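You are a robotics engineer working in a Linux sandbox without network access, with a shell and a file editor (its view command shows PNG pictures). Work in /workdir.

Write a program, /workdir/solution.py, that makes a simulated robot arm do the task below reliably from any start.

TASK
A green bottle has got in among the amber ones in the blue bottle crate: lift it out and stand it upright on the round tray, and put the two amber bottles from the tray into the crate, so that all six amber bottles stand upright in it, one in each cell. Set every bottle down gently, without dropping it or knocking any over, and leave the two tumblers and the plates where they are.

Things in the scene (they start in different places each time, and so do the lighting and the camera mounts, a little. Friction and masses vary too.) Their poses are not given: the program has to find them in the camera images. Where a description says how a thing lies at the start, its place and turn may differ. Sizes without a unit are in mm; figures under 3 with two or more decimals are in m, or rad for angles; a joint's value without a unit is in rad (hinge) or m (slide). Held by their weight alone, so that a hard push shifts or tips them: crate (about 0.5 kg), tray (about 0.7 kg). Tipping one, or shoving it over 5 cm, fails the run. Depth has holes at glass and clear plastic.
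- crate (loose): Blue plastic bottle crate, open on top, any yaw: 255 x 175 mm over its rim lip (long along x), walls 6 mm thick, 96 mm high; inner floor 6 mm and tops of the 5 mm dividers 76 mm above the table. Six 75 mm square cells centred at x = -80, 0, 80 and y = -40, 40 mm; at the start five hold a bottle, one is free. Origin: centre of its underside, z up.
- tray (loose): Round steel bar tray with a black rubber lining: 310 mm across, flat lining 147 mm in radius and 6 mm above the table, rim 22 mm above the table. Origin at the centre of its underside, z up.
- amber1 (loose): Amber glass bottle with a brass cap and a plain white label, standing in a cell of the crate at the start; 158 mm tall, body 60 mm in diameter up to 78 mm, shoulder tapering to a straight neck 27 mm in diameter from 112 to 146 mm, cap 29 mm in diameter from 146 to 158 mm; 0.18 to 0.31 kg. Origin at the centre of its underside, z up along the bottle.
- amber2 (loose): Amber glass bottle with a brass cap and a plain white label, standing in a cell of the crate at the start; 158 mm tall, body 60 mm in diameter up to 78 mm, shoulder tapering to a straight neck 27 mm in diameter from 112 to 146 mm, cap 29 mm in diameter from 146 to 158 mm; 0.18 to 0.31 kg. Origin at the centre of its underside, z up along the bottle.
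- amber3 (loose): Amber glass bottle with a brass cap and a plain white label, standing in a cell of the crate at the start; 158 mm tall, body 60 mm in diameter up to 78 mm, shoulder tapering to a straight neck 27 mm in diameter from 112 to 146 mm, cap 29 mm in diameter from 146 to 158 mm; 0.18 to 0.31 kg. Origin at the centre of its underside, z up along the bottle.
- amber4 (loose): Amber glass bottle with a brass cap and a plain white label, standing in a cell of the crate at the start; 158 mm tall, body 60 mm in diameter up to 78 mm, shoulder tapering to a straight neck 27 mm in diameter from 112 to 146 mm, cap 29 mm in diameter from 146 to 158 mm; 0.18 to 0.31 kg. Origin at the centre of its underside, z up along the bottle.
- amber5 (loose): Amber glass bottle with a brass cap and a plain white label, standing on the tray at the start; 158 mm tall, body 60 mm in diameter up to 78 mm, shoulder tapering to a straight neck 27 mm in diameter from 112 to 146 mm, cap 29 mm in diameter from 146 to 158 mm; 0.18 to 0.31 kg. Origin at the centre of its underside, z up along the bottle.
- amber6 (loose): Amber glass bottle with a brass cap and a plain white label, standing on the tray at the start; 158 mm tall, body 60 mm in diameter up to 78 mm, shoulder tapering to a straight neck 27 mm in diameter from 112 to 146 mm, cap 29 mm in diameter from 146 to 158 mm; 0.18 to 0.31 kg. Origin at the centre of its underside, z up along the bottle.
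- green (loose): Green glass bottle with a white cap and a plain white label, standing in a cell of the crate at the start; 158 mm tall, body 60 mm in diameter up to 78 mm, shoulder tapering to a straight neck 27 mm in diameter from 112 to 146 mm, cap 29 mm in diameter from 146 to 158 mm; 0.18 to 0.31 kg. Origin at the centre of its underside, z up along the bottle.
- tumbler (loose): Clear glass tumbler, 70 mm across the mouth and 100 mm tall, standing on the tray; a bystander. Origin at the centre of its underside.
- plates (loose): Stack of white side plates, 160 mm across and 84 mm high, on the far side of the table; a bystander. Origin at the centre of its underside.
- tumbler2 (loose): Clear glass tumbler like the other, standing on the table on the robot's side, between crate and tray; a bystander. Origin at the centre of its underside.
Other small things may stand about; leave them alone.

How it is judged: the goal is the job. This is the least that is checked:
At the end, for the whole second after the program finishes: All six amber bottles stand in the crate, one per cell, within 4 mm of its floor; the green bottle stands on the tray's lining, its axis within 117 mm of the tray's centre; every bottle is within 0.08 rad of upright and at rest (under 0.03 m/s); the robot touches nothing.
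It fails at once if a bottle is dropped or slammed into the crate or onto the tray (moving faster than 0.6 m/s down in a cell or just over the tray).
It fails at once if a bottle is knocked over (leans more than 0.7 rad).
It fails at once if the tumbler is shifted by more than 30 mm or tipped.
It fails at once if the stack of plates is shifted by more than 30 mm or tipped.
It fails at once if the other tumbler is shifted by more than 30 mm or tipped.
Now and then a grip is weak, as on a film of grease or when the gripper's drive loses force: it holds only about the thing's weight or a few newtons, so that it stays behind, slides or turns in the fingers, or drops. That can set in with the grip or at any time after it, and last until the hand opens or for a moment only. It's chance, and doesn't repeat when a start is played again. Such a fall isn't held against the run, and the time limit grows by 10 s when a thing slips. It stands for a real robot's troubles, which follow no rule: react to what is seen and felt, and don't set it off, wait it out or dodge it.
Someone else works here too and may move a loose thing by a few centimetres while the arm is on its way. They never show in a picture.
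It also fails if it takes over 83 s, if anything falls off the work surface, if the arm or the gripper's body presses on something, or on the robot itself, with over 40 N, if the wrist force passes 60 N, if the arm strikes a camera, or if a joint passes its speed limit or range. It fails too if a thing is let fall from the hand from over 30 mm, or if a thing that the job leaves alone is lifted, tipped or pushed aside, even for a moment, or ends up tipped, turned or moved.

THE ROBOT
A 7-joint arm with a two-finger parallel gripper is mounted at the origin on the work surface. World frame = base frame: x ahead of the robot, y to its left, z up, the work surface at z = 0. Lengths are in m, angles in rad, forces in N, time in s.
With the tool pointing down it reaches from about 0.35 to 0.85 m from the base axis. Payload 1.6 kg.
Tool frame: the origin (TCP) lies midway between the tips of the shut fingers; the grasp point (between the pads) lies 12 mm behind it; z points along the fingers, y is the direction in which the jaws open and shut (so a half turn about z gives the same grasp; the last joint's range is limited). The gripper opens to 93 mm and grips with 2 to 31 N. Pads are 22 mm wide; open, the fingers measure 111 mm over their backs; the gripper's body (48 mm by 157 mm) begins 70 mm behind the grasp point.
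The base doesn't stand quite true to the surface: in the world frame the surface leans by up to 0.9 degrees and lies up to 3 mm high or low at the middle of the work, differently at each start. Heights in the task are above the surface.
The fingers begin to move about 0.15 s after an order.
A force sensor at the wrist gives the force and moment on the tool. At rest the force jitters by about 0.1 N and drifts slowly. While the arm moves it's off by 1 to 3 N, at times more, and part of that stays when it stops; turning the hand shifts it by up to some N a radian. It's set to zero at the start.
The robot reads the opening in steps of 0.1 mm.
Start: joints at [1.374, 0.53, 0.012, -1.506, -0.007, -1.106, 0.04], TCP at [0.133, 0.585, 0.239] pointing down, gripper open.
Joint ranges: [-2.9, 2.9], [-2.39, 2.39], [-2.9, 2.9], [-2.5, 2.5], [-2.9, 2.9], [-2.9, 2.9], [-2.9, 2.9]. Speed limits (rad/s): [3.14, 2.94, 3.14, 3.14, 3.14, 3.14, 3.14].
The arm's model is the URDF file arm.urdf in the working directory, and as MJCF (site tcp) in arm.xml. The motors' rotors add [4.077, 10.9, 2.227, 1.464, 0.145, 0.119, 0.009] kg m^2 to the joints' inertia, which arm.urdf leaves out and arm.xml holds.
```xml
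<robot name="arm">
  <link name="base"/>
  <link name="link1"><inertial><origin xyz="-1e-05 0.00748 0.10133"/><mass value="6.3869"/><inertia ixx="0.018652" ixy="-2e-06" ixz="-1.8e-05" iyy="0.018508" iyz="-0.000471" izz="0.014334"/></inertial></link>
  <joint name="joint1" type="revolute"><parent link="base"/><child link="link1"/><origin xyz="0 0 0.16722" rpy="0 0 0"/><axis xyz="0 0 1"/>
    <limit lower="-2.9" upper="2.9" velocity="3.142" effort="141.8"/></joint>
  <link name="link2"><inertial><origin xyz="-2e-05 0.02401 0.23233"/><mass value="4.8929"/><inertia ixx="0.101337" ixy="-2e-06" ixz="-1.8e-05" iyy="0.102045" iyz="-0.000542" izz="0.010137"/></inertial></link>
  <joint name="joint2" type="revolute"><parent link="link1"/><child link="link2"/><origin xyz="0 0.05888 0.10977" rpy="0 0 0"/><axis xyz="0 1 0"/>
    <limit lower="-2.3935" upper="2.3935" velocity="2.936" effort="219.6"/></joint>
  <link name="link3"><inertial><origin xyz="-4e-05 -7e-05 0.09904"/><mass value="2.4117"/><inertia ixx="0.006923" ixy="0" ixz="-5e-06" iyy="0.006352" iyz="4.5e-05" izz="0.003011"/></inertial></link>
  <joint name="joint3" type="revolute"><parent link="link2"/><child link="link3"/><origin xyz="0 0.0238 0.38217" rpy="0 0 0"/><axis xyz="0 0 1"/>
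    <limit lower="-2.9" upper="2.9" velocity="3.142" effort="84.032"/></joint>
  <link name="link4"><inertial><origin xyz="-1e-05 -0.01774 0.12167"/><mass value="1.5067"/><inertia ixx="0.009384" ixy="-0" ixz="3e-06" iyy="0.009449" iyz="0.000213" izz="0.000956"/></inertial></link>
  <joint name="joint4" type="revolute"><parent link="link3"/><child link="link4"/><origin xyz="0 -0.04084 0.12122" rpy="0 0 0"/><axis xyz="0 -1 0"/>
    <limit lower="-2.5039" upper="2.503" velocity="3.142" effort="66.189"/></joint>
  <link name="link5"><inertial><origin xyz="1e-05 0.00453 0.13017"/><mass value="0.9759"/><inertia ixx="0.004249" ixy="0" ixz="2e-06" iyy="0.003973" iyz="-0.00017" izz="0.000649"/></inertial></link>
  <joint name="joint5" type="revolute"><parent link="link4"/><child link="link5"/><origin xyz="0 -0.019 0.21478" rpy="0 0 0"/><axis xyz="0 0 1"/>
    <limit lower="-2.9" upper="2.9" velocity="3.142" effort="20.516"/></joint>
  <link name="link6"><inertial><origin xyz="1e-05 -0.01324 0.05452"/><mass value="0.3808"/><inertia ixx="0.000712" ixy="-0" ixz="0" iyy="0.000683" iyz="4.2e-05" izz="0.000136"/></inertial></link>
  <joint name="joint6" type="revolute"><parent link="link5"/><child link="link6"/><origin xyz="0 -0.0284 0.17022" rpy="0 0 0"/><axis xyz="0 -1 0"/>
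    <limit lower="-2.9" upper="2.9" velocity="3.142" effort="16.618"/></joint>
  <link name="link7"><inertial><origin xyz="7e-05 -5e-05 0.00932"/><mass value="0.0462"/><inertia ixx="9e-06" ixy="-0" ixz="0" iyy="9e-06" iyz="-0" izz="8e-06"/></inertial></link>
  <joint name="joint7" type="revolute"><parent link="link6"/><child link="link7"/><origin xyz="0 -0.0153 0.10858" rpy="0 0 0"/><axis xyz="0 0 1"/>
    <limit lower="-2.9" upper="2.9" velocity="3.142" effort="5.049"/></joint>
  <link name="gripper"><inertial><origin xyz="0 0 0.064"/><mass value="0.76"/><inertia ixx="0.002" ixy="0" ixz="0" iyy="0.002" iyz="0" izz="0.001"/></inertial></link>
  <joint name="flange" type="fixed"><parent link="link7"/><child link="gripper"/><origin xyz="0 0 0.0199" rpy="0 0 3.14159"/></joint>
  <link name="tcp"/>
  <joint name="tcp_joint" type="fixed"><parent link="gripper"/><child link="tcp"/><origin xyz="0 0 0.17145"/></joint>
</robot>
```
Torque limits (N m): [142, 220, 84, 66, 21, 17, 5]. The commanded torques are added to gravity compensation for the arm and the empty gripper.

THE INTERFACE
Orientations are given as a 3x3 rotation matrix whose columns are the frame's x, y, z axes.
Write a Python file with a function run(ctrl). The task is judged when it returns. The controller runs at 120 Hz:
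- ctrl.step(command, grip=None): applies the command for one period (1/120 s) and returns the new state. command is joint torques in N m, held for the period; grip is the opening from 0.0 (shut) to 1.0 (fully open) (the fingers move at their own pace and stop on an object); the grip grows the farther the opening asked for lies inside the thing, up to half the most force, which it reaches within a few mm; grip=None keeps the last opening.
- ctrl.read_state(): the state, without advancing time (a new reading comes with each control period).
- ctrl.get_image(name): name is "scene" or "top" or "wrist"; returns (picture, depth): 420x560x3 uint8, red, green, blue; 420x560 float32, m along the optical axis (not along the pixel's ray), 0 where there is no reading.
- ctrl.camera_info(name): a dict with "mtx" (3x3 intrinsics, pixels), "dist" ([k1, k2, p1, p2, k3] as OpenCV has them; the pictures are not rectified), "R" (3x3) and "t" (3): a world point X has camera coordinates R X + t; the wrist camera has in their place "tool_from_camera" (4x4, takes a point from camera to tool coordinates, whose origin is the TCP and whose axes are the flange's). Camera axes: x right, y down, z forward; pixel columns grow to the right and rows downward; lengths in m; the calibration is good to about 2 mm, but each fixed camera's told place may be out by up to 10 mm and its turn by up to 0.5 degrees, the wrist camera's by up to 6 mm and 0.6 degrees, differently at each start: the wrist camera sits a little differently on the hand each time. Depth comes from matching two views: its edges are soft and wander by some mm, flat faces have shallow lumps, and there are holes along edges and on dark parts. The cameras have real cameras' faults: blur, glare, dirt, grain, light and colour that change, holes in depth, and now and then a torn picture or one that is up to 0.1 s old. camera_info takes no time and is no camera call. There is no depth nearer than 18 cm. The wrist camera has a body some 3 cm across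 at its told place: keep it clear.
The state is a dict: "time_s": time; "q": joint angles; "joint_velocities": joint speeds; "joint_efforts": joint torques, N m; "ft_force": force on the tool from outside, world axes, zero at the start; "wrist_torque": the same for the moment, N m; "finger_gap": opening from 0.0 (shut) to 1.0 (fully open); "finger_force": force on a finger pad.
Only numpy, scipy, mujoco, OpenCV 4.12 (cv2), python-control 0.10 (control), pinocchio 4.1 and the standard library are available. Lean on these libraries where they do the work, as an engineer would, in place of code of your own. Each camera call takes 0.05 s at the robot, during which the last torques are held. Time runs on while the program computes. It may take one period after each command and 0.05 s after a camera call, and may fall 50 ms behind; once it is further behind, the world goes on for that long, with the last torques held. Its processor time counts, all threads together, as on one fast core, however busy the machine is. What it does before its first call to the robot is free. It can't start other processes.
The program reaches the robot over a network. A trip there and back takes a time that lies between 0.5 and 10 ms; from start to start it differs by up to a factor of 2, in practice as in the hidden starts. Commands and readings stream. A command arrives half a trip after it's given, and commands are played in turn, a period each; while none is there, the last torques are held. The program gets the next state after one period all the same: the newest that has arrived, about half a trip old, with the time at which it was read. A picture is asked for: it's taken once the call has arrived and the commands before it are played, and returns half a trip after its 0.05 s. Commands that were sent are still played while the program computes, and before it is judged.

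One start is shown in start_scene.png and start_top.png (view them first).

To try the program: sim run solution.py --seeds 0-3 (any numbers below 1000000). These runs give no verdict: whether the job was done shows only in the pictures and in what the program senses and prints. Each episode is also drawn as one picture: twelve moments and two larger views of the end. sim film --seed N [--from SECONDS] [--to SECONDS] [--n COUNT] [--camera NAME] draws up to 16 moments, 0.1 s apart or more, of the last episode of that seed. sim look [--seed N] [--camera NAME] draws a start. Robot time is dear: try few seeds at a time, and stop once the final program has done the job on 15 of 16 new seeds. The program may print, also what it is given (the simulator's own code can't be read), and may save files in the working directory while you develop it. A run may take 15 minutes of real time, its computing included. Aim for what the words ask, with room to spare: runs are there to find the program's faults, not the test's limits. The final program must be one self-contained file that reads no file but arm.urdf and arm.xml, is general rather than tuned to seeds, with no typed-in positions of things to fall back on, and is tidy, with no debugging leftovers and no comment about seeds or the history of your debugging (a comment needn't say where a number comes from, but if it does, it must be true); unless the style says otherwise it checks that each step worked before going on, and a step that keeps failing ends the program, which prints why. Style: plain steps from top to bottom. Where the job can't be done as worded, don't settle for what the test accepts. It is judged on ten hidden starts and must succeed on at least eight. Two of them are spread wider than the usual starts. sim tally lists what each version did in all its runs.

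View /workdir/start_scene.png

View /workdir/start_top.png

```bash
cd /workdir; ls -la; cat arm.xml; sim --help; nproc; python -V
```

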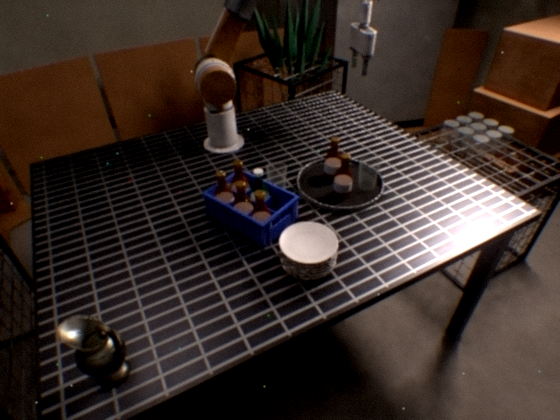

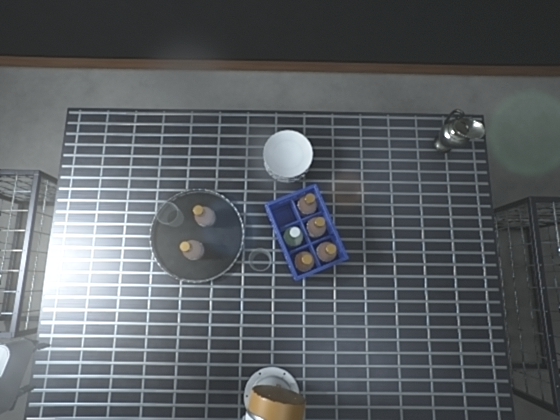

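```text
total 680
drwxr-xr-x  3 agent agent   4096 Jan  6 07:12 .
drwxr-xr-x 23 root  root    4096 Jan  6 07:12 ..
-rw-r--r--  1 agent agent   3467 Jan  1  1970 arm.urdf
-rw-r--r--  1 agent agent   2404 Jan  1  1970 arm.xml
drwxr-xr-x  2 agent agent   4096 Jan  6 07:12 pics
-rw-r--r--  1 agent agent 381747 Jan  1  1970 start_scene.png
-rw-r--r--  1 agent agent 287362 Jan  1  1970 start_top.png
<mujoco model="arm">
  <compiler angle="radian" eulerseq="XYZ"/>
  <worldbody>
    <body name="link1" pos="0 0 0.16722" euler="0 0 0">
      <joint name="joint1" axis="0 0 1" range="-2.9 2.9" armature="4.08"/>
      <inertial pos="-1e-05 0.00748 0.10133" mass="6.3869" fullinertia="0.018652 0.018508 0.014334 -2e-06 -1.8e-05 -0.000471"/>
      <body name="link2" pos="0 0.05888 0.10977" euler="0 0 0">
        <joint name="joint2" axis="0 1 0" range="-2.3935 2.3935" armature="10.9"/>
        <inertial pos="-2e-05 0.02401 0.23233" mass="4.8929" fullinertia="0.101337 0.102045 0.010137 -2e-06 -1.8e-05 -0.000542"/>
        <body name="link3" pos="0 0.0238 0.38217" euler="0 0 0">
          <joint name="joint3" axis="0 0 1" range="-2.9 2.9" armature="2.23"/>
          <inertial pos="-4e-05 -7e-05 0.09904" mass="2.4117" fullinertia="0.006923 0.006352 0.003011 0 -5e-06 4.5e-05"/>
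          <body name="link4" pos="0 -0.04084 0.12122" euler="0 0 0">
            <joint name="joint4" axis="0 -1 0" range="-2.5039 2.503" armature="1.46"/>
            <inertial pos="-1e-05 -0.01774 0.12167" mass="1.5067" fullinertia="0.009384 0.009449 0.000956 -0 3e-06 0.000213"/>
            <body name="link5" pos="0 -0.019 0.21478" euler="0 0 0">
              <joint name="joint5" axis="0 0 1" range="-2.9 2.9" armature="0.145"/>
              <inertial pos="1e-05 0.00453 0.13017" mass="0.9759" fullinertia="0.004249 0.003973 0.000649 0 2e-06 -0.00017"/>
              <body name="link6" pos="0 -0.0284 0.17022" euler="0 0 0">
                <joint name="joint6" axis="0 -1 0" range="-2.9 2.9" armature="0.119"/>
                <inertial pos="1e-05 -0.01324 0.05452" mass="0.3808" fullinertia="0.000712 0.000683 0.000136 -0 0 4.2e-05"/>
                <body name="link7" pos="0 -0.0153 0.10858" euler="0 0 0">
                  <joint name="joint7" axis="0 0 1" range="-2.9 2.9" armature="0.00913"/>
                  <inertial pos="7e-05 -5e-05 0.00932" mass="0.0462" fullinertia="9e-06 9e-06 8e-06 -0 0 -0"/>
                  <body name="gripper" pos="0 0 0.0199" euler="0 0 3.14159">
                    <inertial pos="0 0 0.064" mass="0.76" diaginertia="0.002 0.002 0.001"/>
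                    <site name="tcp" pos="0 0 0.17145"/>
                  </body>
                </body>
              </body>
            </body>
          </body>
        </body>
      </body>
    </body>
  </worldbody>
</mujoco>usage: sim [-h] {run,look,film,tally} ...

positional arguments:
  {run,look,film,tally}

options:
  -h, --help            show this help message and exit
4
Python 3.13.15
```

```bash
cd /workdir; for c in run look film tally; do sim $c --help; done; for s in 1 2 3 4 5 6; do sim look --seed $s --camera top; done; sim look --seed 1 --camera wrist; ls pics
```

```text
usage: sim run [-h] [--seeds SEEDS] [--film] program

positional arguments:
  program

options:
  -h, --help     show this help message and exit
  --seeds SEEDS
  --film
usage: sim look [-h] [--seed SEED] [--camera CAMERA]

options:
  -h, --help       show this help message and exit
  --seed SEED
  --camera CAMERA
usage: sim film [-h] [--seed SEED] [--from START] [--to STOP] [--n N]
                [--camera CAMERA]

options:
  -h, --help       show this help message and exit
  --seed SEED
  --from START
  --to STOP
  --n N
  --camera CAMERA
usage: sim tally [-h] [program]

positional arguments:
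  program

options:
  -h, --help  show this help message and exit
picture: /workdir/pics/look_1.png
picture: /workdir/pics/look_2.png
picture: /workdir/pics/look_3.png
picture: /workdir/pics/look_4.png
picture: /workdir/pics/look_5.png
picture: /workdir/pics/look_6.png
picture: /workdir/pics/look_7.png
look_1.png
look_2.png
look_3.png
look_4.png
look_5.png
look_6.png
look_7.png
```

```bash
cd /workdir; python -c "
import cv2,numpy as np
im=[cv2.imread(f'pics/look_{i}.png') for i in range(1,8)]
print([i.shape for i in im])
cv2.imwrite('m.png',np.vstack([np.hstack(im[:3]),np.hstack(im[3:6])]))"
```

View /workdir/m.png

View /workdir/pics/look_7.png

```text
[(420, 560, 3), (420, 560, 3), (420, 560, 3), (420, 560, 3), (420, 560, 3), (420, 560, 3), (420, 560, 3)]
```

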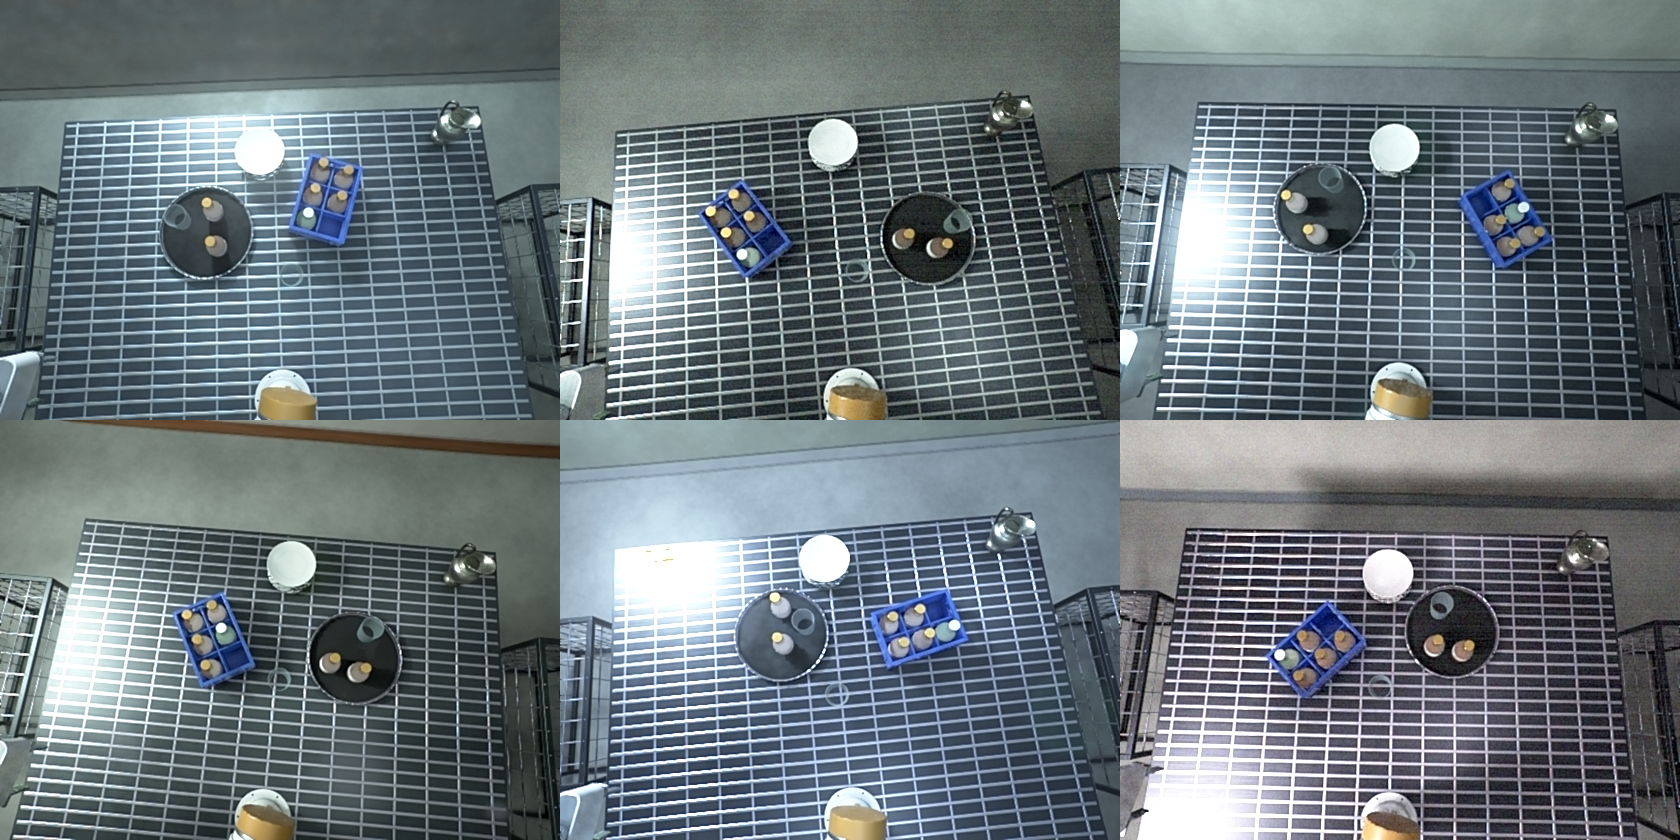

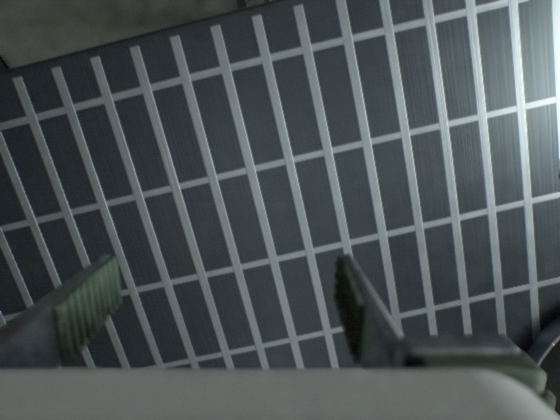

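```bash
cd /workdir; mkdir -p d; cat > probe.py <<'E'
import numpy as np, pickle, time
def run(ctrl):
    np.set_printoptions(precision=4,suppress=True)
    out={}
    for n in ("top","scene","wrist"):
        i=ctrl.camera_info(n); print(n,i)
        out[n]=(i,ctrl.get_image(n))
    print(ctrl.read_state())
    pickle.dump(out,open('d/p0.pkl','wb'))
E
sim run probe.py --seeds 1; python -c "
import pickle,cv2,numpy as np
o=pickle.load(open('d/p0.pkl','rb'))
rows=[]
for n,(i,(im,d)) in o.items():
    lo,hi=np.percentile(d[d>0],[2,70])
    c=cv2.applyColorMap(np.uint8(np.clip((d-lo)/(hi-lo),0,1)*255),cv2.COLORMAP_TURBO);c[d==0]=0
    rows.append(np.vstack([im[...,::-1],c]))
cv2.imwrite('m.png',np.hstack(rows))"
```

View /workdir/m.png

```text
seed 1: ran (1.47 s)
  peaks (forces smoothed over 0.04 s; joint_speed as a share of its limit): {'wrist_N': 0.02, 'joint_speed': 0.0}
  printed:
    top {'mtx': array([[374.2433,   0.    , 279.5   ],
           [  0.    , 374.2433, 209.5   ],
           [  0.    ,   0.    ,   1.    ]]), 'dist': array([-0.05,  0.06,  0.  ,  0.  ,  0.  ]), 'R': array([[-0.039 , -0.9992, -0.0098],
           [-0.9774,  0.0402, -0.2077],
           [ 0.2079,  0.0015, -0.9781]]), 't': array([0.021 , 0.5676, 1.1321])}
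    scene {'mtx': array([[376.075,   0.   , 280.375],
           [  0.   , 375.9  , 209.85 ],
           [  0.   ,   0.   ,   1.   ]]), 'dist': array([-0.028 ,  0.0185,  0.    ,  0.    ,  0.    ]), 'R': array([[ 0.4964,  0.8681,  0.0009],
           [ 0.558 , -0.3183, -0.7664],
           [-0.665 ,  0.3809, -0.6424]]), 't': array([-0.2835, -0.2972,  1.5992])}
    wrist {'mtx': array([[379.89  ,   0.    , 279.5   ],
           [  0.    , 380.9983, 209.5   ],
           [  0.    ,   0.    ,   1.    ]]), 'dist': array([-0.0809,  0.06  ,  0.    ,  0.    ,  0.    ]), 'tool_from_camera': array([[-0.0001, -0.9696, -0.2445,  0.0651],
           [ 1.    , -0.0001,  0.0002,  0.0202],
           [-0.0002, -0.2445,  0.9696, -0.1506],
           [ 0.    ,  0.    ,  0.    ,  1.    ]])}
    {'time_s': 0.1667, 'q': array([ 1.3742,  0.5307,  0.0119, -1.5062, -0.0066, -1.1061,  0.0404]), 'joint_velocities': array([-0.0006, -0.0002, -0.0002,  0.0001, -0.001 ,  0.0005, -0.0002]), 'joint_efforts': array([ -0.3765, -29.1685,  -1.349 ,   8.5263,  -0.4568,  -0.0044,
             0.0043]), 'ft_force': array([-0.0229,  0.1577, -0.0171]), 'wrist_torque': array([-0.0002,  0.0028, -0.001 ]), 'finger_force': 0.0, 'finger_gap': 1.0}
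1 run
```

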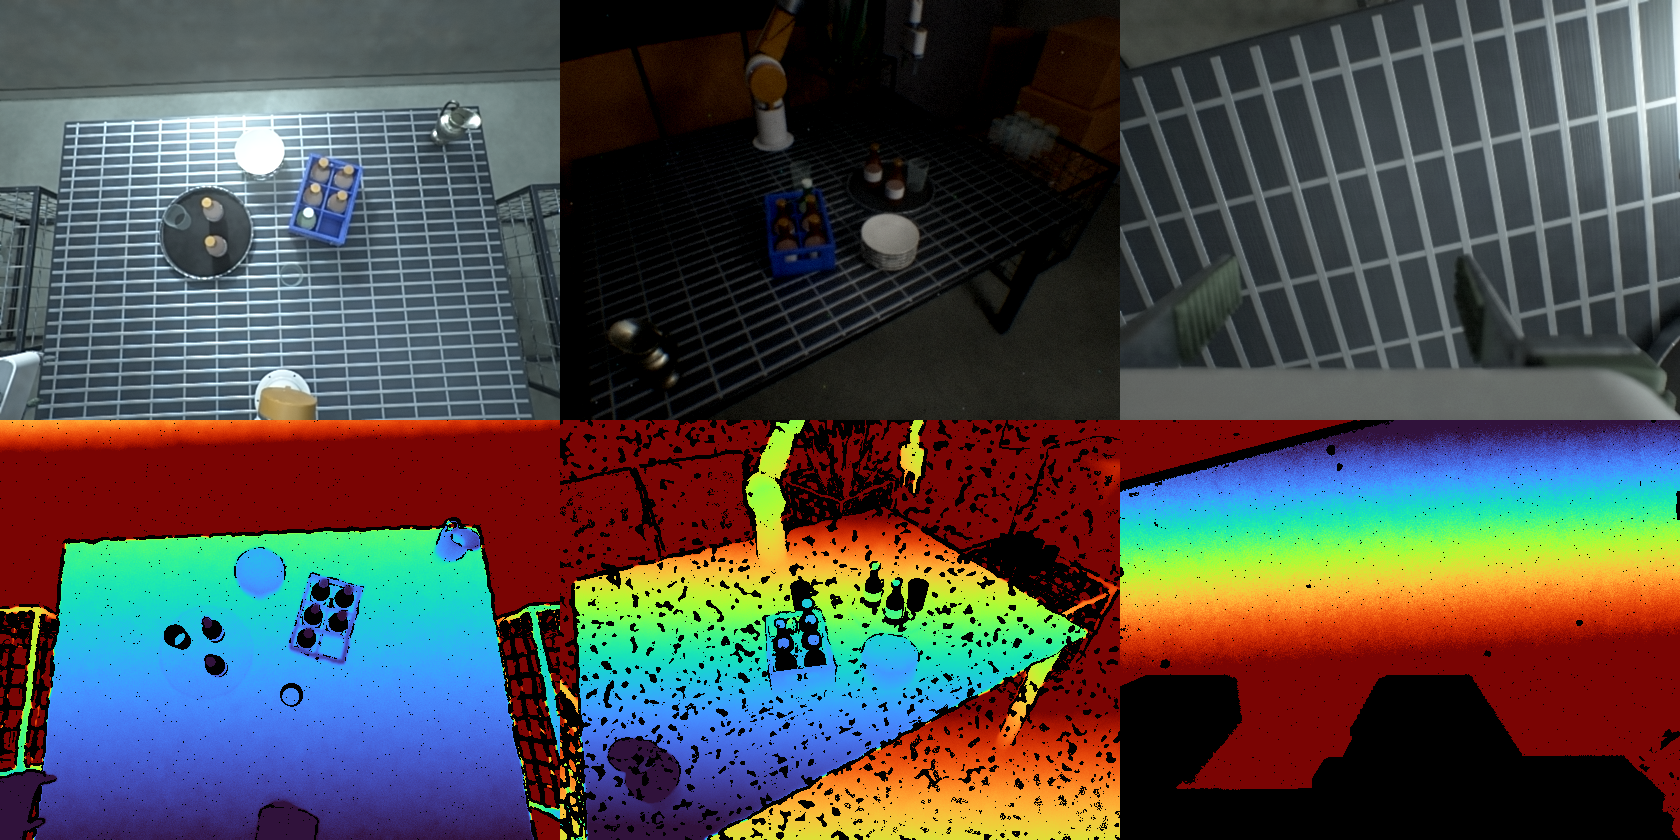

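```bash
cd /workdir; cat > base.py <<'E'
import cv2
import mujoco
import numpy as np
from scipy.spatial.transform import Rotation
DT=1/120
def down(yaw, tilt=0.0):
    c,s=np.cos(yaw),np.sin(yaw)
    return np.array([[c,s,0],[s,-c,0],[0,0,-1.]])@Rotation.from_rotvec([0,tilt,0]).as_matrix()
class Arm:
    def __init__(s,ctrl):
        s.ctrl=ctrl
        s.m=mujoco.MjModel.from_xml_path("arm.xml"); s.m.opt.gravity[:]=0
        s.d=mujoco.MjData(s.m)
        s.state=ctrl.read_state()
        s.q=np.array(s.state["q"]); s.v=np.zeros(7); s.I=np.zeros(7); s.log=[]
        s.grip=1.0
    def fk(s,q):
        s.d.qpos[:]=q; mujoco.mj_kinematics(s.m,s.d)
        return s.d.site_xpos[0].copy(), s.d.site_xmat[0].reshape(3,3).copy()
    def ik(s,p,R,q,n=2):
        q=q.copy();J=np.zeros((6,7))
        for _ in range(n):
            p0,R0=s.fk(q); mujoco.mj_comPos(s.m,s.d); mujoco.mj_jacSite(s.m,s.d,J[:3],J[3:],0)
            e=np.r_[p-p0,cv2.Rodrigues(R@R0.T)[0].ravel()]
            k=[0,1,3,4,5,6]
            q[k]+=np.linalg.solve(J[:,k],e)
        return q
    def step(s,q):
        v=(q-s.q)/DT; a=(v-s.v)/DT
        st=s.state
        e=s.q-st["q"]; de=s.v-st["joint_velocities"]
        s.d.qpos[:]=st["q"]; s.d.qvel[:]=v; mujoco.mj_forward(s.m,s.d)
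        M=np.zeros((7,7)); mujoco.mj_fullM(s.m,M,s.d.qM) if hasattr(s.d,'qM') else mujoco.mj_fullM(s.m,s.d,M)
        w=22
        fb=M@(w*w*e+1.7*w*de)
        s.I+=M@(w*w*e)*4*DT
        tau=M@a+s.d.qfrc_bias+fb+s.I
        s.q,s.v=q,v
        s.state=s.ctrl.step(tau,s.grip)
        s.log.append(np.r_[s.state["time_s"],q,s.state["q"],s.state["joint_velocities"],tau,s.state["ft_force"],s.state["wrist_torque"],s.state["finger_gap"],s.state["finger_force"]])
    def hold(s,T):
        for _ in range(int(T/DT)): s.step(s.q)
    def move(s,p,yaw,T,tilt=0):
        p0,R0=s.fk(s.q); y0=getattr(s,'yaw',np.arctan2(R0[1,0],R0[0,0])); t0=getattr(s,'tilt',0)
        off=Rotation.from_matrix(R0@down(y0,t0).T).as_rotvec()
        n=int(T/DT)
        for i in range(1,n+1):
            u=i/n;u=u**3*(10-15*u+6*u*u)
            s.step(s.ik(p0+u*(p-p0),Rotation.from_rotvec(off*(1-u)).as_matrix()@down(y0+u*(yaw-y0),t0+u*(tilt-t0)),s.q))
        s.yaw=yaw;s.tilt=tilt
def cloud(info,depth):
    u,v=np.meshgrid(np.arange(560.),np.arange(420.))
    r=cv2.undistortPoints(np.stack([u,v],-1).reshape(-1,1,2),info['mtx'],info['dist']).reshape(420,560,2)
    return np.dstack([r,np.ones((420,560))])*depth[...,None]
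E
cat > probe.py <<'E'
import sys; sys.path.insert(0,'/workdir')
import pickle, time
exec(open('/workdir/base.py').read())
def run(ctrl):
    np.set_printoptions(precision=4,suppress=True)
    out={'info':{n:ctrl.camera_info(n) for n in ("top","scene","wrist")},'views':[]}
    A=Arm(ctrl); print(A.fk(A.q))
    im,d=ctrl.get_image('top'); out['top']=(im,d); i=out['info']['top']
    P=(cloud(i,d)-i['t'])@i['R']; f=im.astype(float)
    ws=(d>0)&(P[...,0]>.25)&(P[...,0]<.9)&(abs(P[...,1])<.5)
    b=ws&(f[...,2]>1.5*f[...,0]+10)&(P[...,2]>.06)
    c=np.median(P[b],0)[:2]
    t=ws&(P[...,2]>.14)&(P[...,2]<.19)&(np.linalg.norm(P[...,:2]-c,axis=-1)>.16)
    t=P[t].mean(0)[:2]; print(c,t)
    A.state=ctrl.read_state()
    def look():
        A.hold(.3)
        q=np.array(A.state['q']); w=ctrl.get_image('wrist'); A.hold(.05);tp=ctrl.get_image('top')
        out['views'].append((q,A.fk(q),w,tp)); A.hold(.02)
    A.move(np.r_[t,.30],np.arctan2(t[1],t[0]),2.5);look()
    a=np.arctan2(c[1],c[0])
    A.move(np.r_[c,.30],a+1.5,1.8);look()
    A.move(np.r_[c,.30],a,1.2);look()
    A.move(np.r_[c,.30],a-1.5,1.2);look()
    A.grip=.55
    A.move(np.r_[c,.24],a,1.2,.3);look()
    A.move(np.r_[c,.21],a,1.);look()
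    out['log']=np.array(A.log)
    pickle.dump(out,open('d/a_%d.pkl'%(time.time()*1000%1e8),'wb'))
E
sim run probe.py --seeds 1; ls d
```

```text
seed 1: stopped at 0.06 s: the program stopped with an error, or used up its computing time (0.06 s)
  peaks (forces smoothed over 0.04 s; joint_speed as a share of its limit): {'wrist_N': 0.01, 'joint_speed': 0.0}
  printed:
    Traceback (most recent call last):
      File "/workdir/probe.py", line 20, in run
        A.move(np.r_[t,.30],np.arctan2(t[1],t[0]),2.5);look()
        ~~~~~~^^^^^^^^^^^^^^^^^^^^^^^^^^^^^^^^^^^^^^^^
      File "<string>", line 49, in move
      File "<string>", line 33, in step
    TypeError: mj_fullM(): incompatible function arguments. The following argument types are supported:
        1. (m: mujoco._structs.MjModel, d: mujoco._structs.MjData, dst: typing.Annotated[numpy.typing.NDArray[numpy.float64], "[m, n]", "flags.writeable", "flags.c_contiguous"]) -> None
    
    Invoked with: <mujoco._structs.MjModel object at 0x7f2e577345f0>, array([[0., 0., 0., 0., 0., 0., 0.],
           [0., 0., 0., 0., 0., 0., 0.],
           [0., 0., 0., 0., 0., 0., 0.],
           [0., 0., 0., 0., 0., 0., 0.],
           [0., 0., 0., 0., 0., 0., 0.],
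           [0., 0., 0., 0., 0., 0., 0.],
           [0., 0., 0., 0., 0., 0., 0.]]), array([ 5.3439, 13.0966, -0.1855,  2.6567,  0.1173,  0.5971,  1.8798,
            0.0106, -0.3778, -0.0003,  0.1742, -0.0218,  0.0738,  0.0228,
            0.091 ,  0.1516, -0.0034,  0.0623,  0.0158,  0.0125,  0.0042,
            0.0101, -0.    ,  0.0005,  0.    , -0.0009, -0.    , -0.001 ])
    (array([0.133 , 0.5848, 0.2379]), array([[ 0.2219,  0.9751, -0.0004],
           [ 0.9751, -0.2219, -0.0013],
           [-0.0013, -0.0001, -1.    ]]))
    [ 0.5715 -0.1581] [0.514  0.2046]
1 run
p0.pkl
```

```bash
cd /workdir; sed -i 's/mujoco.mj_fullM(s.m,M,s.d.qM) if .*/mujoco.mj_fullM(s.m,s.d,M)/' base.py; sim run probe.py --seeds 1; cat > show.py <<'E'
import pickle,cv2,numpy as np,sys
o=pickle.load(open(sys.argv[1],'rb'))
cols=[]
for q,f,(im,d),tp in o['views']:
    lo,hi=np.percentile(d[d>0],[0.2,99])
    c=cv2.applyColorMap(np.uint8(np.clip((d-lo)/(hi-lo),0,1)*255),cv2.COLORMAP_TURBO);c[d==0]=0
    cols.append(np.hstack([im[...,::-1],c]))
cv2.imwrite('m.png',np.hstack([np.vstack(cols[:3]),np.vstack(cols[3:])]))
L=o['log'];np.set_printoptions(precision=4,suppress=True,linewidth=200)
print(np.abs(L[:-1,1:8]-L[1:,8:15]).max(0))
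print(np.unique(np.round(np.diff(L[:,0])*120),return_counts=True))
for r in L[::30]: print(r[0].round(2),(1e3*(r[1:8]-r[8:15])).round(1),r[22:29].round(2),r[29:32].round(1),r[35:])
E
python show.py d/a_*.pkl
```

View /workdir/m.png

```text
seed 1: ran (13.21 s)
  peaks (forces smoothed over 0.04 s; joint_speed as a share of its limit): {'wrist_N': 0.53, 'joint_speed': 0.78}
  printed:
    (array([0.133 , 0.5848, 0.2379]), array([[ 0.2219,  0.9751, -0.0004],
           [ 0.9751, -0.2219, -0.0013],
           [-0.0013, -0.0001, -1.    ]]))
    [ 0.5715 -0.1581] [0.514  0.2046]
seed 1 drawn, picture: /workdir/pics/film_3_1.png
1 run
[0.0067 0.0028 0.     0.0061 0.0047 0.0087 0.0305]
(array([1., 8., 9.]), array([1319,    7,    5]))
0.07 [ 0.  0. -0. -0. -0. -0. -0.] [-0.16 -0.21 -0.13 -0.   -0.01 -0.    0.  ] [-0.  0.  0.] [1. 0.]
0.32 [-0.7 -0.4 -0.  -1.   0.   2.2  2.1] [-4.79 -7.08 -0.6  -1.92 -0.07  0.25  0.02] [-0.3  0.6  0.9] [1. 0.]
0.57 [-0.3 -0.1 -0.  -0.4  0.3  1.4  9.1] [-6.36 -7.34 -0.74 -1.95 -0.05  0.19  0.08] [0.8 1.9 1.7] [1. 0.]
0.82 [-0.2  0.  -0.   0.   0.7  0.3  3.1] [-7.   -4.   -0.68 -1.26  0.02  0.17  0.07] [-0.7  1.1 -1.1] [1. 0.]
1.07 [-0.1  0.1  0.   0.2  1.3 -0.  -0.7] [-6.37  0.84 -0.59 -0.33  0.17  0.16  0.06] [-2.7 -0.1  0.4] [1. 0.]
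1.32 [ 0.1  0.1  0.   0.4  1.2 -4.6 -9.3] [-3.7   3.78 -0.23  0.25  0.28 -0.29 -0.02] [-0.1 -0.1  2.4] [1. 0.]
1.57 [  0.2   0.4   0.    1.7   0.4  -2.  -14.8] [-0.48  9.56  0.06  1.96  0.31 -0.24 -0.08] [-0.7  1.2 -0.8] [1. 0.]
1.82 [ 0.2  0.2  0.   0.4 -0.  -0.4 -2.8] [ 1.79  2.95  0.37  1.05  0.35 -0.23 -0.07] [0.6 1.7 1.4] [1. 0.]
2.07 [ 0.2 -0.   0.  -0.1 -0.2 -0.   0.8] [ 2.2  -0.2   0.4   0.31  0.34 -0.22 -0.06] [-0.3  0.3 -0.1] [1. 0.]
2.32 [ 0.1 -0.   0.  -0.1 -0.3  0.1  2.8] [ 1.08 -1.2   0.34  0.27  0.3  -0.21 -0.04] [0.7 0.3 0.5] [1. 0.]
2.57 [-0.1  0.   0.   0.  -0.3  0.   3.2] [-1.99  2.24  0.1   0.98  0.22 -0.21 -0.03] [-0.5  0.4 -0.3] [1. 0.]
2.82 [-0.1  0.   0.   0.  -0.3  0.   3.2] [-2.36  2.19  0.06  1.01  0.19 -0.21 -0.01] [-0.5  0.2 -0.1] [1. 0.]
3.19 [-0.2 -0.6 -0.  -1.1 -0.3  0.5 -3.2] [-5.81 -5.38 -0.43 -1.51  0.11 -0.22 -0.08] [ 0.   0.4 -0.7] [1. 0.]
3.44 [ -0.3  -0.3  -0.   -1.1  -0.2   4.9 -16.2] [-8.47 -3.57 -0.69 -1.31  0.05  0.27 -0.2 ] [ 0.3 -0.1  2.3] [1. 0.]
3.69 [ -0.1   0.1   0.   -0.1  -0.1   1.7 -16.1] [-7.16  1.75 -0.53 -0.3   0.07  0.18 -0.28] [-2.  -0.2 -1.8] [1. 0.]
3.94 [ 0.2  0.7  0.   2.1 -0.1 -2.5 -9.7] [-3.03  8.38  0.06  2.31  0.11 -0.15 -0.29] [-3.  -1.  -5.4] [1. 0.]
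4.19 [ 0.3  0.1  0.   0.7 -0.4 -3.2  1.4] [ 1.54  3.02  0.4   1.43  0.14 -0.26 -0.24] [-1.1 -1.1 -0.3] [1. 0.]
4.44 [ 0.3 -0.1  0.  -0.1 -0.8 -0.6 11.4] [ 3.32 -2.64  0.67  0.24  0.09 -0.23 -0.14] [-0.2 -1.   1.1] [1. 0.]
4.69 [ 0.1 -0.   0.  -0.1 -1.  -0.  14.7] [ 1.64 -1.97  0.55  0.09 -0.01 -0.23 -0.06] [ 0.8 -1.  -0.7] [1. 0.]
4.94 [-0.1  0.1  0.   0.  -1.1 -0.  12.8] [-2.11  2.48  0.07  0.93 -0.18 -0.22 -0.02] [0.4 0.4 0.2] [1. 0.]
5.25 [ 0.  -0.1  0.   0.  -1.1 -0.  12.8] [-1.92  1.36  0.13  1.04 -0.26 -0.21  0.05] [0.  0.4 0. ] [1. 0.]
5.57 [ 0.  -0.1  0.  -0.1 -0.6 -0.  20.4] [-1.98  1.12  0.13  0.75 -0.26 -0.23  0.25] [2.  0.7 0.8] [1. 0.]
5.82 [ 0.  -0.1  0.  -0.1 -0.2 -0.  29.9] [-2.    0.55  0.08  0.7  -0.28 -0.23  0.41] [-1.2  0.4 -1.1] [1. 0.]
6.07 [ 0.  -0.1  0.  -0.1 -0.1 -0.  12.2] [-1.91 -0.02  0.04  0.57 -0.28 -0.23  0.35] [ 0.6 -1.3  2.2] [1. 0.]
6.32 [  0.   -0.1   0.   -0.1  -0.1   0.2 -19.2] [-1.86 -0.37  0.14  0.42 -0.29 -0.21  0.13] [-0.9  0.3 -0.8] [1. 0.]
6.57 [  0.   -0.1   0.   -0.1  -0.1   0.2 -28.6] [-1.85 -0.95  0.17  0.34 -0.29 -0.2   0.02] [-0.   0.3 -0.1] [1. 0.]
6.82 [  0.   -0.1   0.   -0.1  -0.1   0.2 -24.7] [-1.66 -1.31  0.23  0.24 -0.3  -0.19 -0.08] [-0.1  0.4 -0.5] [1. 0.]
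7.19 [ 0.  -0.1  0.  -0.1 -0.1  0.2 12.7] [-1.66 -1.71  0.21  0.15 -0.3  -0.17  0.18] [-0.5  0.6 -0.2] [1. 0.]
7.44 [ 0.  -0.1  0.  -0.1 -0.1  0.2 38. ] [-1.6  -2.11  0.16  0.04 -0.3  -0.16  0.39] [-0.5  1.1  1.4] [1. 0.]
7.69 [ 0.  -0.   0.  -0.1 -0.1  0.2 21.6] [-1.53 -1.86  0.29 -0.07 -0.29 -0.15  0.39] [-1.  -1.3  0.4] [1. 0.]
7.94 [  0.    0.    0.   -0.1  -0.1   0.2 -11.5] [-1.42 -1.95  0.35 -0.21 -0.3  -0.13  0.19] [0.4 0.2 1.8] [1. 0.]
8.19 [  0.    0.    0.   -0.1   0.3   0.2 -29.1] [-1.38 -2.08  0.36 -0.39 -0.27 -0.12  0.04] [-0.2  1.1 -0.1] [1. 0.]
8.44 [  0.    0.    0.   -0.1   0.2   0.2 -28.4] [-1.32 -2.29  0.37 -0.42 -0.26 -0.11 -0.08] [-0.3  0.9  0.1] [1. 0.]
8.82 [  0.6   0.1   0.   -0.5  -0.6   1.  -11.2] [ 4.23  0.66  0.94 -1.98 -0.4   0.1  -0.12] [-0.2  0.2  0.3] [1. 0.]
9.07 [  0.7  -0.3   0.   -0.8  -0.7   3.3 -20.5] [  3.88 -11.06   0.86  -4.12  -0.43   0.51  -0.29] [-0.1  0.4 -0.2] [0.6038 0.    ]
9.32 [ -0.2  -0.2  -0.   -0.2   0.6   1.3 -22. ] [-3.19 -6.04  0.27 -2.45 -0.06  0.51 -0.38] [ 0.2  0.7 -0.8] [0.5506 0.    ]
9.57 [-1.2  0.2  0.   0.8  7.  -0.6 -7.4] [-3.37  6.53  0.62  2.25  0.6  -0.02 -0.32] [-0.4  1.5  1.1] [0.5506 0.    ]
9.82 [-0.1 -0.1  0.   0.1  1.1 -0.6 24.5] [ 1.37 -0.8   0.95  0.29 -0.02  0.08 -0.06] [ 0.3 -0.1  0.7] [0.5506 0.    ]
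10.07 [-0.1 -0.   0.  -0.1  0.2 -0.3 30.3] [-1.98 -2.68  0.64 -1.01  0.27  0.2   0.04] [-0.4  0.3 -0.2] [0.5506 0.    ]
10.44 [ 0.   0.   0.   0.2 -0.1 -0.3 14.1] [-1.92  0.15  0.66 -0.44  0.27  0.15  0.07] [-0.4  0.2  0.3] [0.5494 0.    ]
10.69 [ 0.   0.6  0.   1.9  0.  -5.4  3.9] [-1.96 13.31  0.86  3.15  0.29 -0.49  0.06] [-0.8 -0.7  0.1] [0.5494 0.    ]
10.94 [-0.  -0.1  0.   0.2  0.  -1.1 -5.9] [-1.97  2.22  0.85  0.96  0.27 -0.26  0.01] [-0.   1.5  1.5] [0.5494 0.    ]
11.19 [  0.   -0.3   0.   -0.4   0.    0.5 -11.7] [ -1.37 -10.19   0.69  -1.03   0.27  -0.04  -0.06] [-0.7  0.5  0.7] [0.5494 0.    ]
11.44 [-0.   0.1  0.   0.   0.   0.3 -6.4] [-1.9   1.94  0.81  0.9   0.28 -0.21 -0.07] [-0.3 -0.2 -0.1] [0.5494 0.    ]
11.69 [-0.   0.1  0.   0.   0.   0.3 -0.9] [-2.02  2.32  0.8   0.88  0.28 -0.18 -0.06] [-0.3  0.1 -0.1] [0.5494 0.    ]
```

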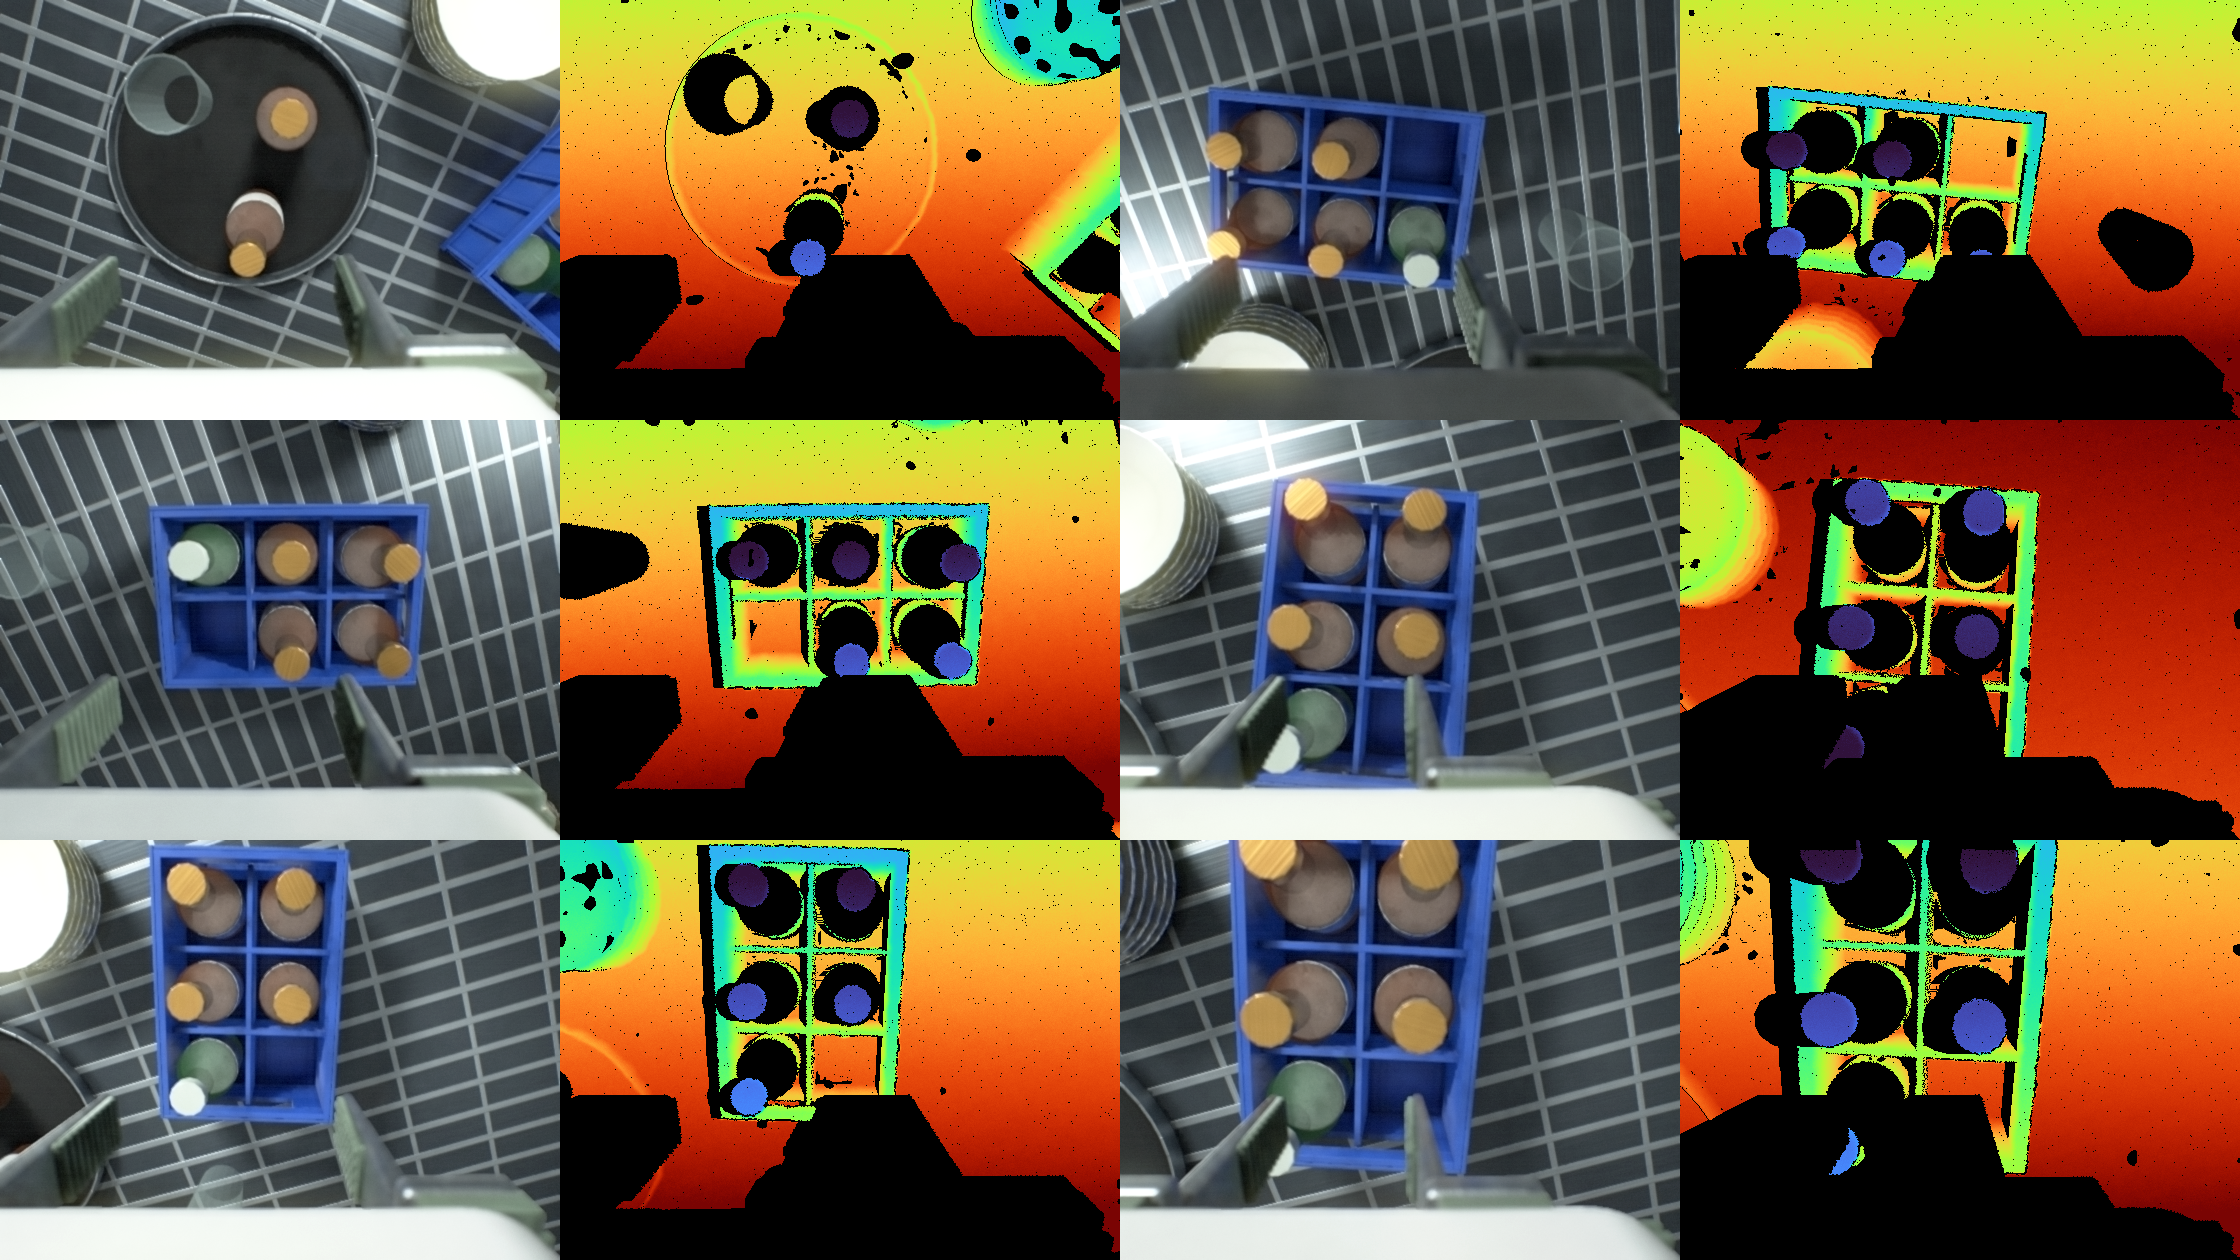

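```bash
cd /workdir; cat > an.py <<'E'
import pickle,glob
exec(open('base.py').read())
np.set_printoptions(precision=4,suppress=True,linewidth=200)
o=pickle.load(open(sorted(glob.glob('d/a_*'))[0],'rb'))
L=o['log'];m=mujoco.MjModel.from_xml_path('arm.xml');m.opt.gravity[:]=0;d=mujoco.MjData(m)
from scipy.signal import savgol_filter as sg
v=sg(L[:,15:22],15,2,axis=0);a=sg(L[:,15:22],15,2,deriv=1,delta=DT,axis=0);tau=sg(L[:,22:29],15,2,axis=0)
r=[]
for i in range(len(L)):
    d.qpos[:]=L[i,8:15];d.qvel[:]=v[i];d.qacc[:]=a[i];mujoco.mj_inverse(m,d);r.append(tau[i]-d.qfrc_inverse)
r=np.array(r)
for j in range(7):
    k=abs(v[:,j])>.03
    if k.sum()>10:
        X=np.c_[np.sign(v[k,j]),v[k,j],np.ones(k.sum())];c=np.linalg.lstsq(X,r[k,j])[0];print(j,c,(r[k,j]-X@c).std())
print('vel noise',L[-30:,15:22].std(0),L[-30:,8:15].std(0))
w=o['info']['wrist'];T=w['tool_from_camera']
for q,(p,R),(im,dd),tp in o['views']:
    P=(cloud(w,dd)@T[:3,:3].T+T[:3,3])@R.T+p
    k=(dd>0)&(abs(P[...,2])<.012);X=P[k][::10]
    for _ in range(4):
        A=np.c_[X[:,0]-.55,X[:,1],np.ones(len(X))];c=np.linalg.lstsq(A,X[:,2])[0];e=X[:,2]-A@c;X=X[abs(e)<2*e.std()]
    print('plane',c,e.std())
    n,l,s,_=cv2.connectedComponentsWithStats(np.uint8((dd>0)&(P[...,2]>.14)))
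    for i in range(1,n):
        if s[i,4]>300:
            X=P[l==i]; z=np.median(X[:,2]); Y=X[abs(X[:,2]-z)<.003];print('  ',s[i,4],Y.mean(0)*1e3,X[:,2].std()*1e3,np.ptp(Y,axis=0)*1e3)
E
python an.py
```

```text
0 [ 1.943   1.5852 -0.0468] 0.10209299107051324
1 [ 2.2685  0.8749 -0.0143] 0.13950086002402043
3 [ 1.0038  0.5569 -0.    ] 0.051174397813769375
4 [0.2756 0.1234 0.0032] 0.02746399472767157
5 [0.2185 0.1203 0.0003] 0.007955123386517613
6 [0.0637 0.1483 0.0006] 0.008046542138490502
vel noise [0.0003 0.0006 0.0003 0.0005 0.0004 0.0005 0.0068] [0.    0.    0.    0.    0.    0.    0.001]
plane [-0.0134  0.0015 -0.0001] 0.002726536346989564
   1122 [581.5571 202.2743 162.3305] 0.7248662130527481 [28.2067 28.1088  4.6728]
   995 [467.5671 191.959  164.041 ] 1.6253764621136169 [30.3207 28.1693  5.4791]
plane [-0.0157 -0.0026 -0.0015] 0.0007851897410480103
   1106 [539.9237 -98.1152 163.4544] 2.1381818659665086 [27.2122 28.4011  5.2697]
   1099 [ 613.4569 -123.2778  162.4075] 0.701925080496832 [28.2101 28.5552  4.8662]
   1145 [ 691.9696 -151.906   160.9367] 2.4398252075449918 [26.8704 28.0599  5.2224]
   926 [ 588.1722 -198.8532  162.8079] 2.2980434990565954 [27.6346 27.0946  5.1725]
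   991 [ 665.9494 -225.8238  161.4892] 3.0854057281307616 [28.0912 26.9932  5.7302]
plane [-0.0147  0.0021 -0.0007] 0.0008229304083705283
   1334 [ 693.7183 -146.7078  161.2064] 1.7067225546200224 [28.4886 28.4097  5.5001]
   1270 [ 668.009  -220.1751  161.3948] 1.6976781022023466 [28.6072 27.9489  5.1811]
   1125 [ 615.1825 -117.6112  162.5126] 1.7263448275296884 [27.7606 28.2256  5.5084]
   1095 [ 589.7553 -194.7763  162.8773] 0.8816636895875445 [28.2118 28.3972  5.2921]
   1034 [542.0958 -92.8788 163.5275] 2.042288048692003 [29.4242 28.397   5.4216]
plane [-0.0099  0.0011 -0.0009] 0.0007860777206336754
   1181 [ 673.7099 -221.486   161.9237] 2.413041970790048 [29.3004 26.7004  5.9242]
   1105 [ 595.1392 -196.3379  162.9109] 1.3984303556472117 [28.5403 28.0199  5.563 ]
   896 [ 699.3805 -150.0939  161.6541] 3.0041292626465035 [28.7734 25.3149  5.2139]
   976 [ 620.9569 -119.194   162.3536] 2.7045889821462934 [27.67   28.0466  5.3254]
plane [-0.015   0.0008 -0.0017] 0.0006993720807488776
   1552 [ 693.3974 -146.5388  160.2976] 2.4397472340018607 [29.0031 27.5696  5.765 ]
   1511 [ 667.8273 -219.849   160.6963] 2.3953960695194434 [28.8184 27.5455  5.63  ]
   1618 [ 614.5094 -117.8166  161.6597] 1.735743707345014 [28.5386 28.0948  5.2657]
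   1531 [ 589.5282 -195.0534  162.1124] 0.664130161206594 [28.4529 28.4104  4.3624]
   835 [541.7403 -97.9414 162.7483] 2.399363885488046 [20.8308 25.9681  5.6433]
plane [-0.0148  0.0021 -0.0004] 0.0006975616601430325
   1637 [ 687.9678 -145.7663  161.5563] 2.200444421800907 [18.3665 28.1168  5.1281]
   1995 [ 664.6888 -219.2662  161.8008] 1.3805997714581126 [22.4008 27.8035  5.3551]
   2388 [ 615.331  -118.008   162.7649] 2.025298801202609 [28.2141 28.2406  5.1863]
   2236 [ 590.3737 -194.8639  163.1247] 1.6895643890447671 [27.5468 28.4367  5.3535]
   545 [535.5694 -99.6695 163.9064] 3.5507561396187275 [19.9051 20.4128  5.057 ]
```

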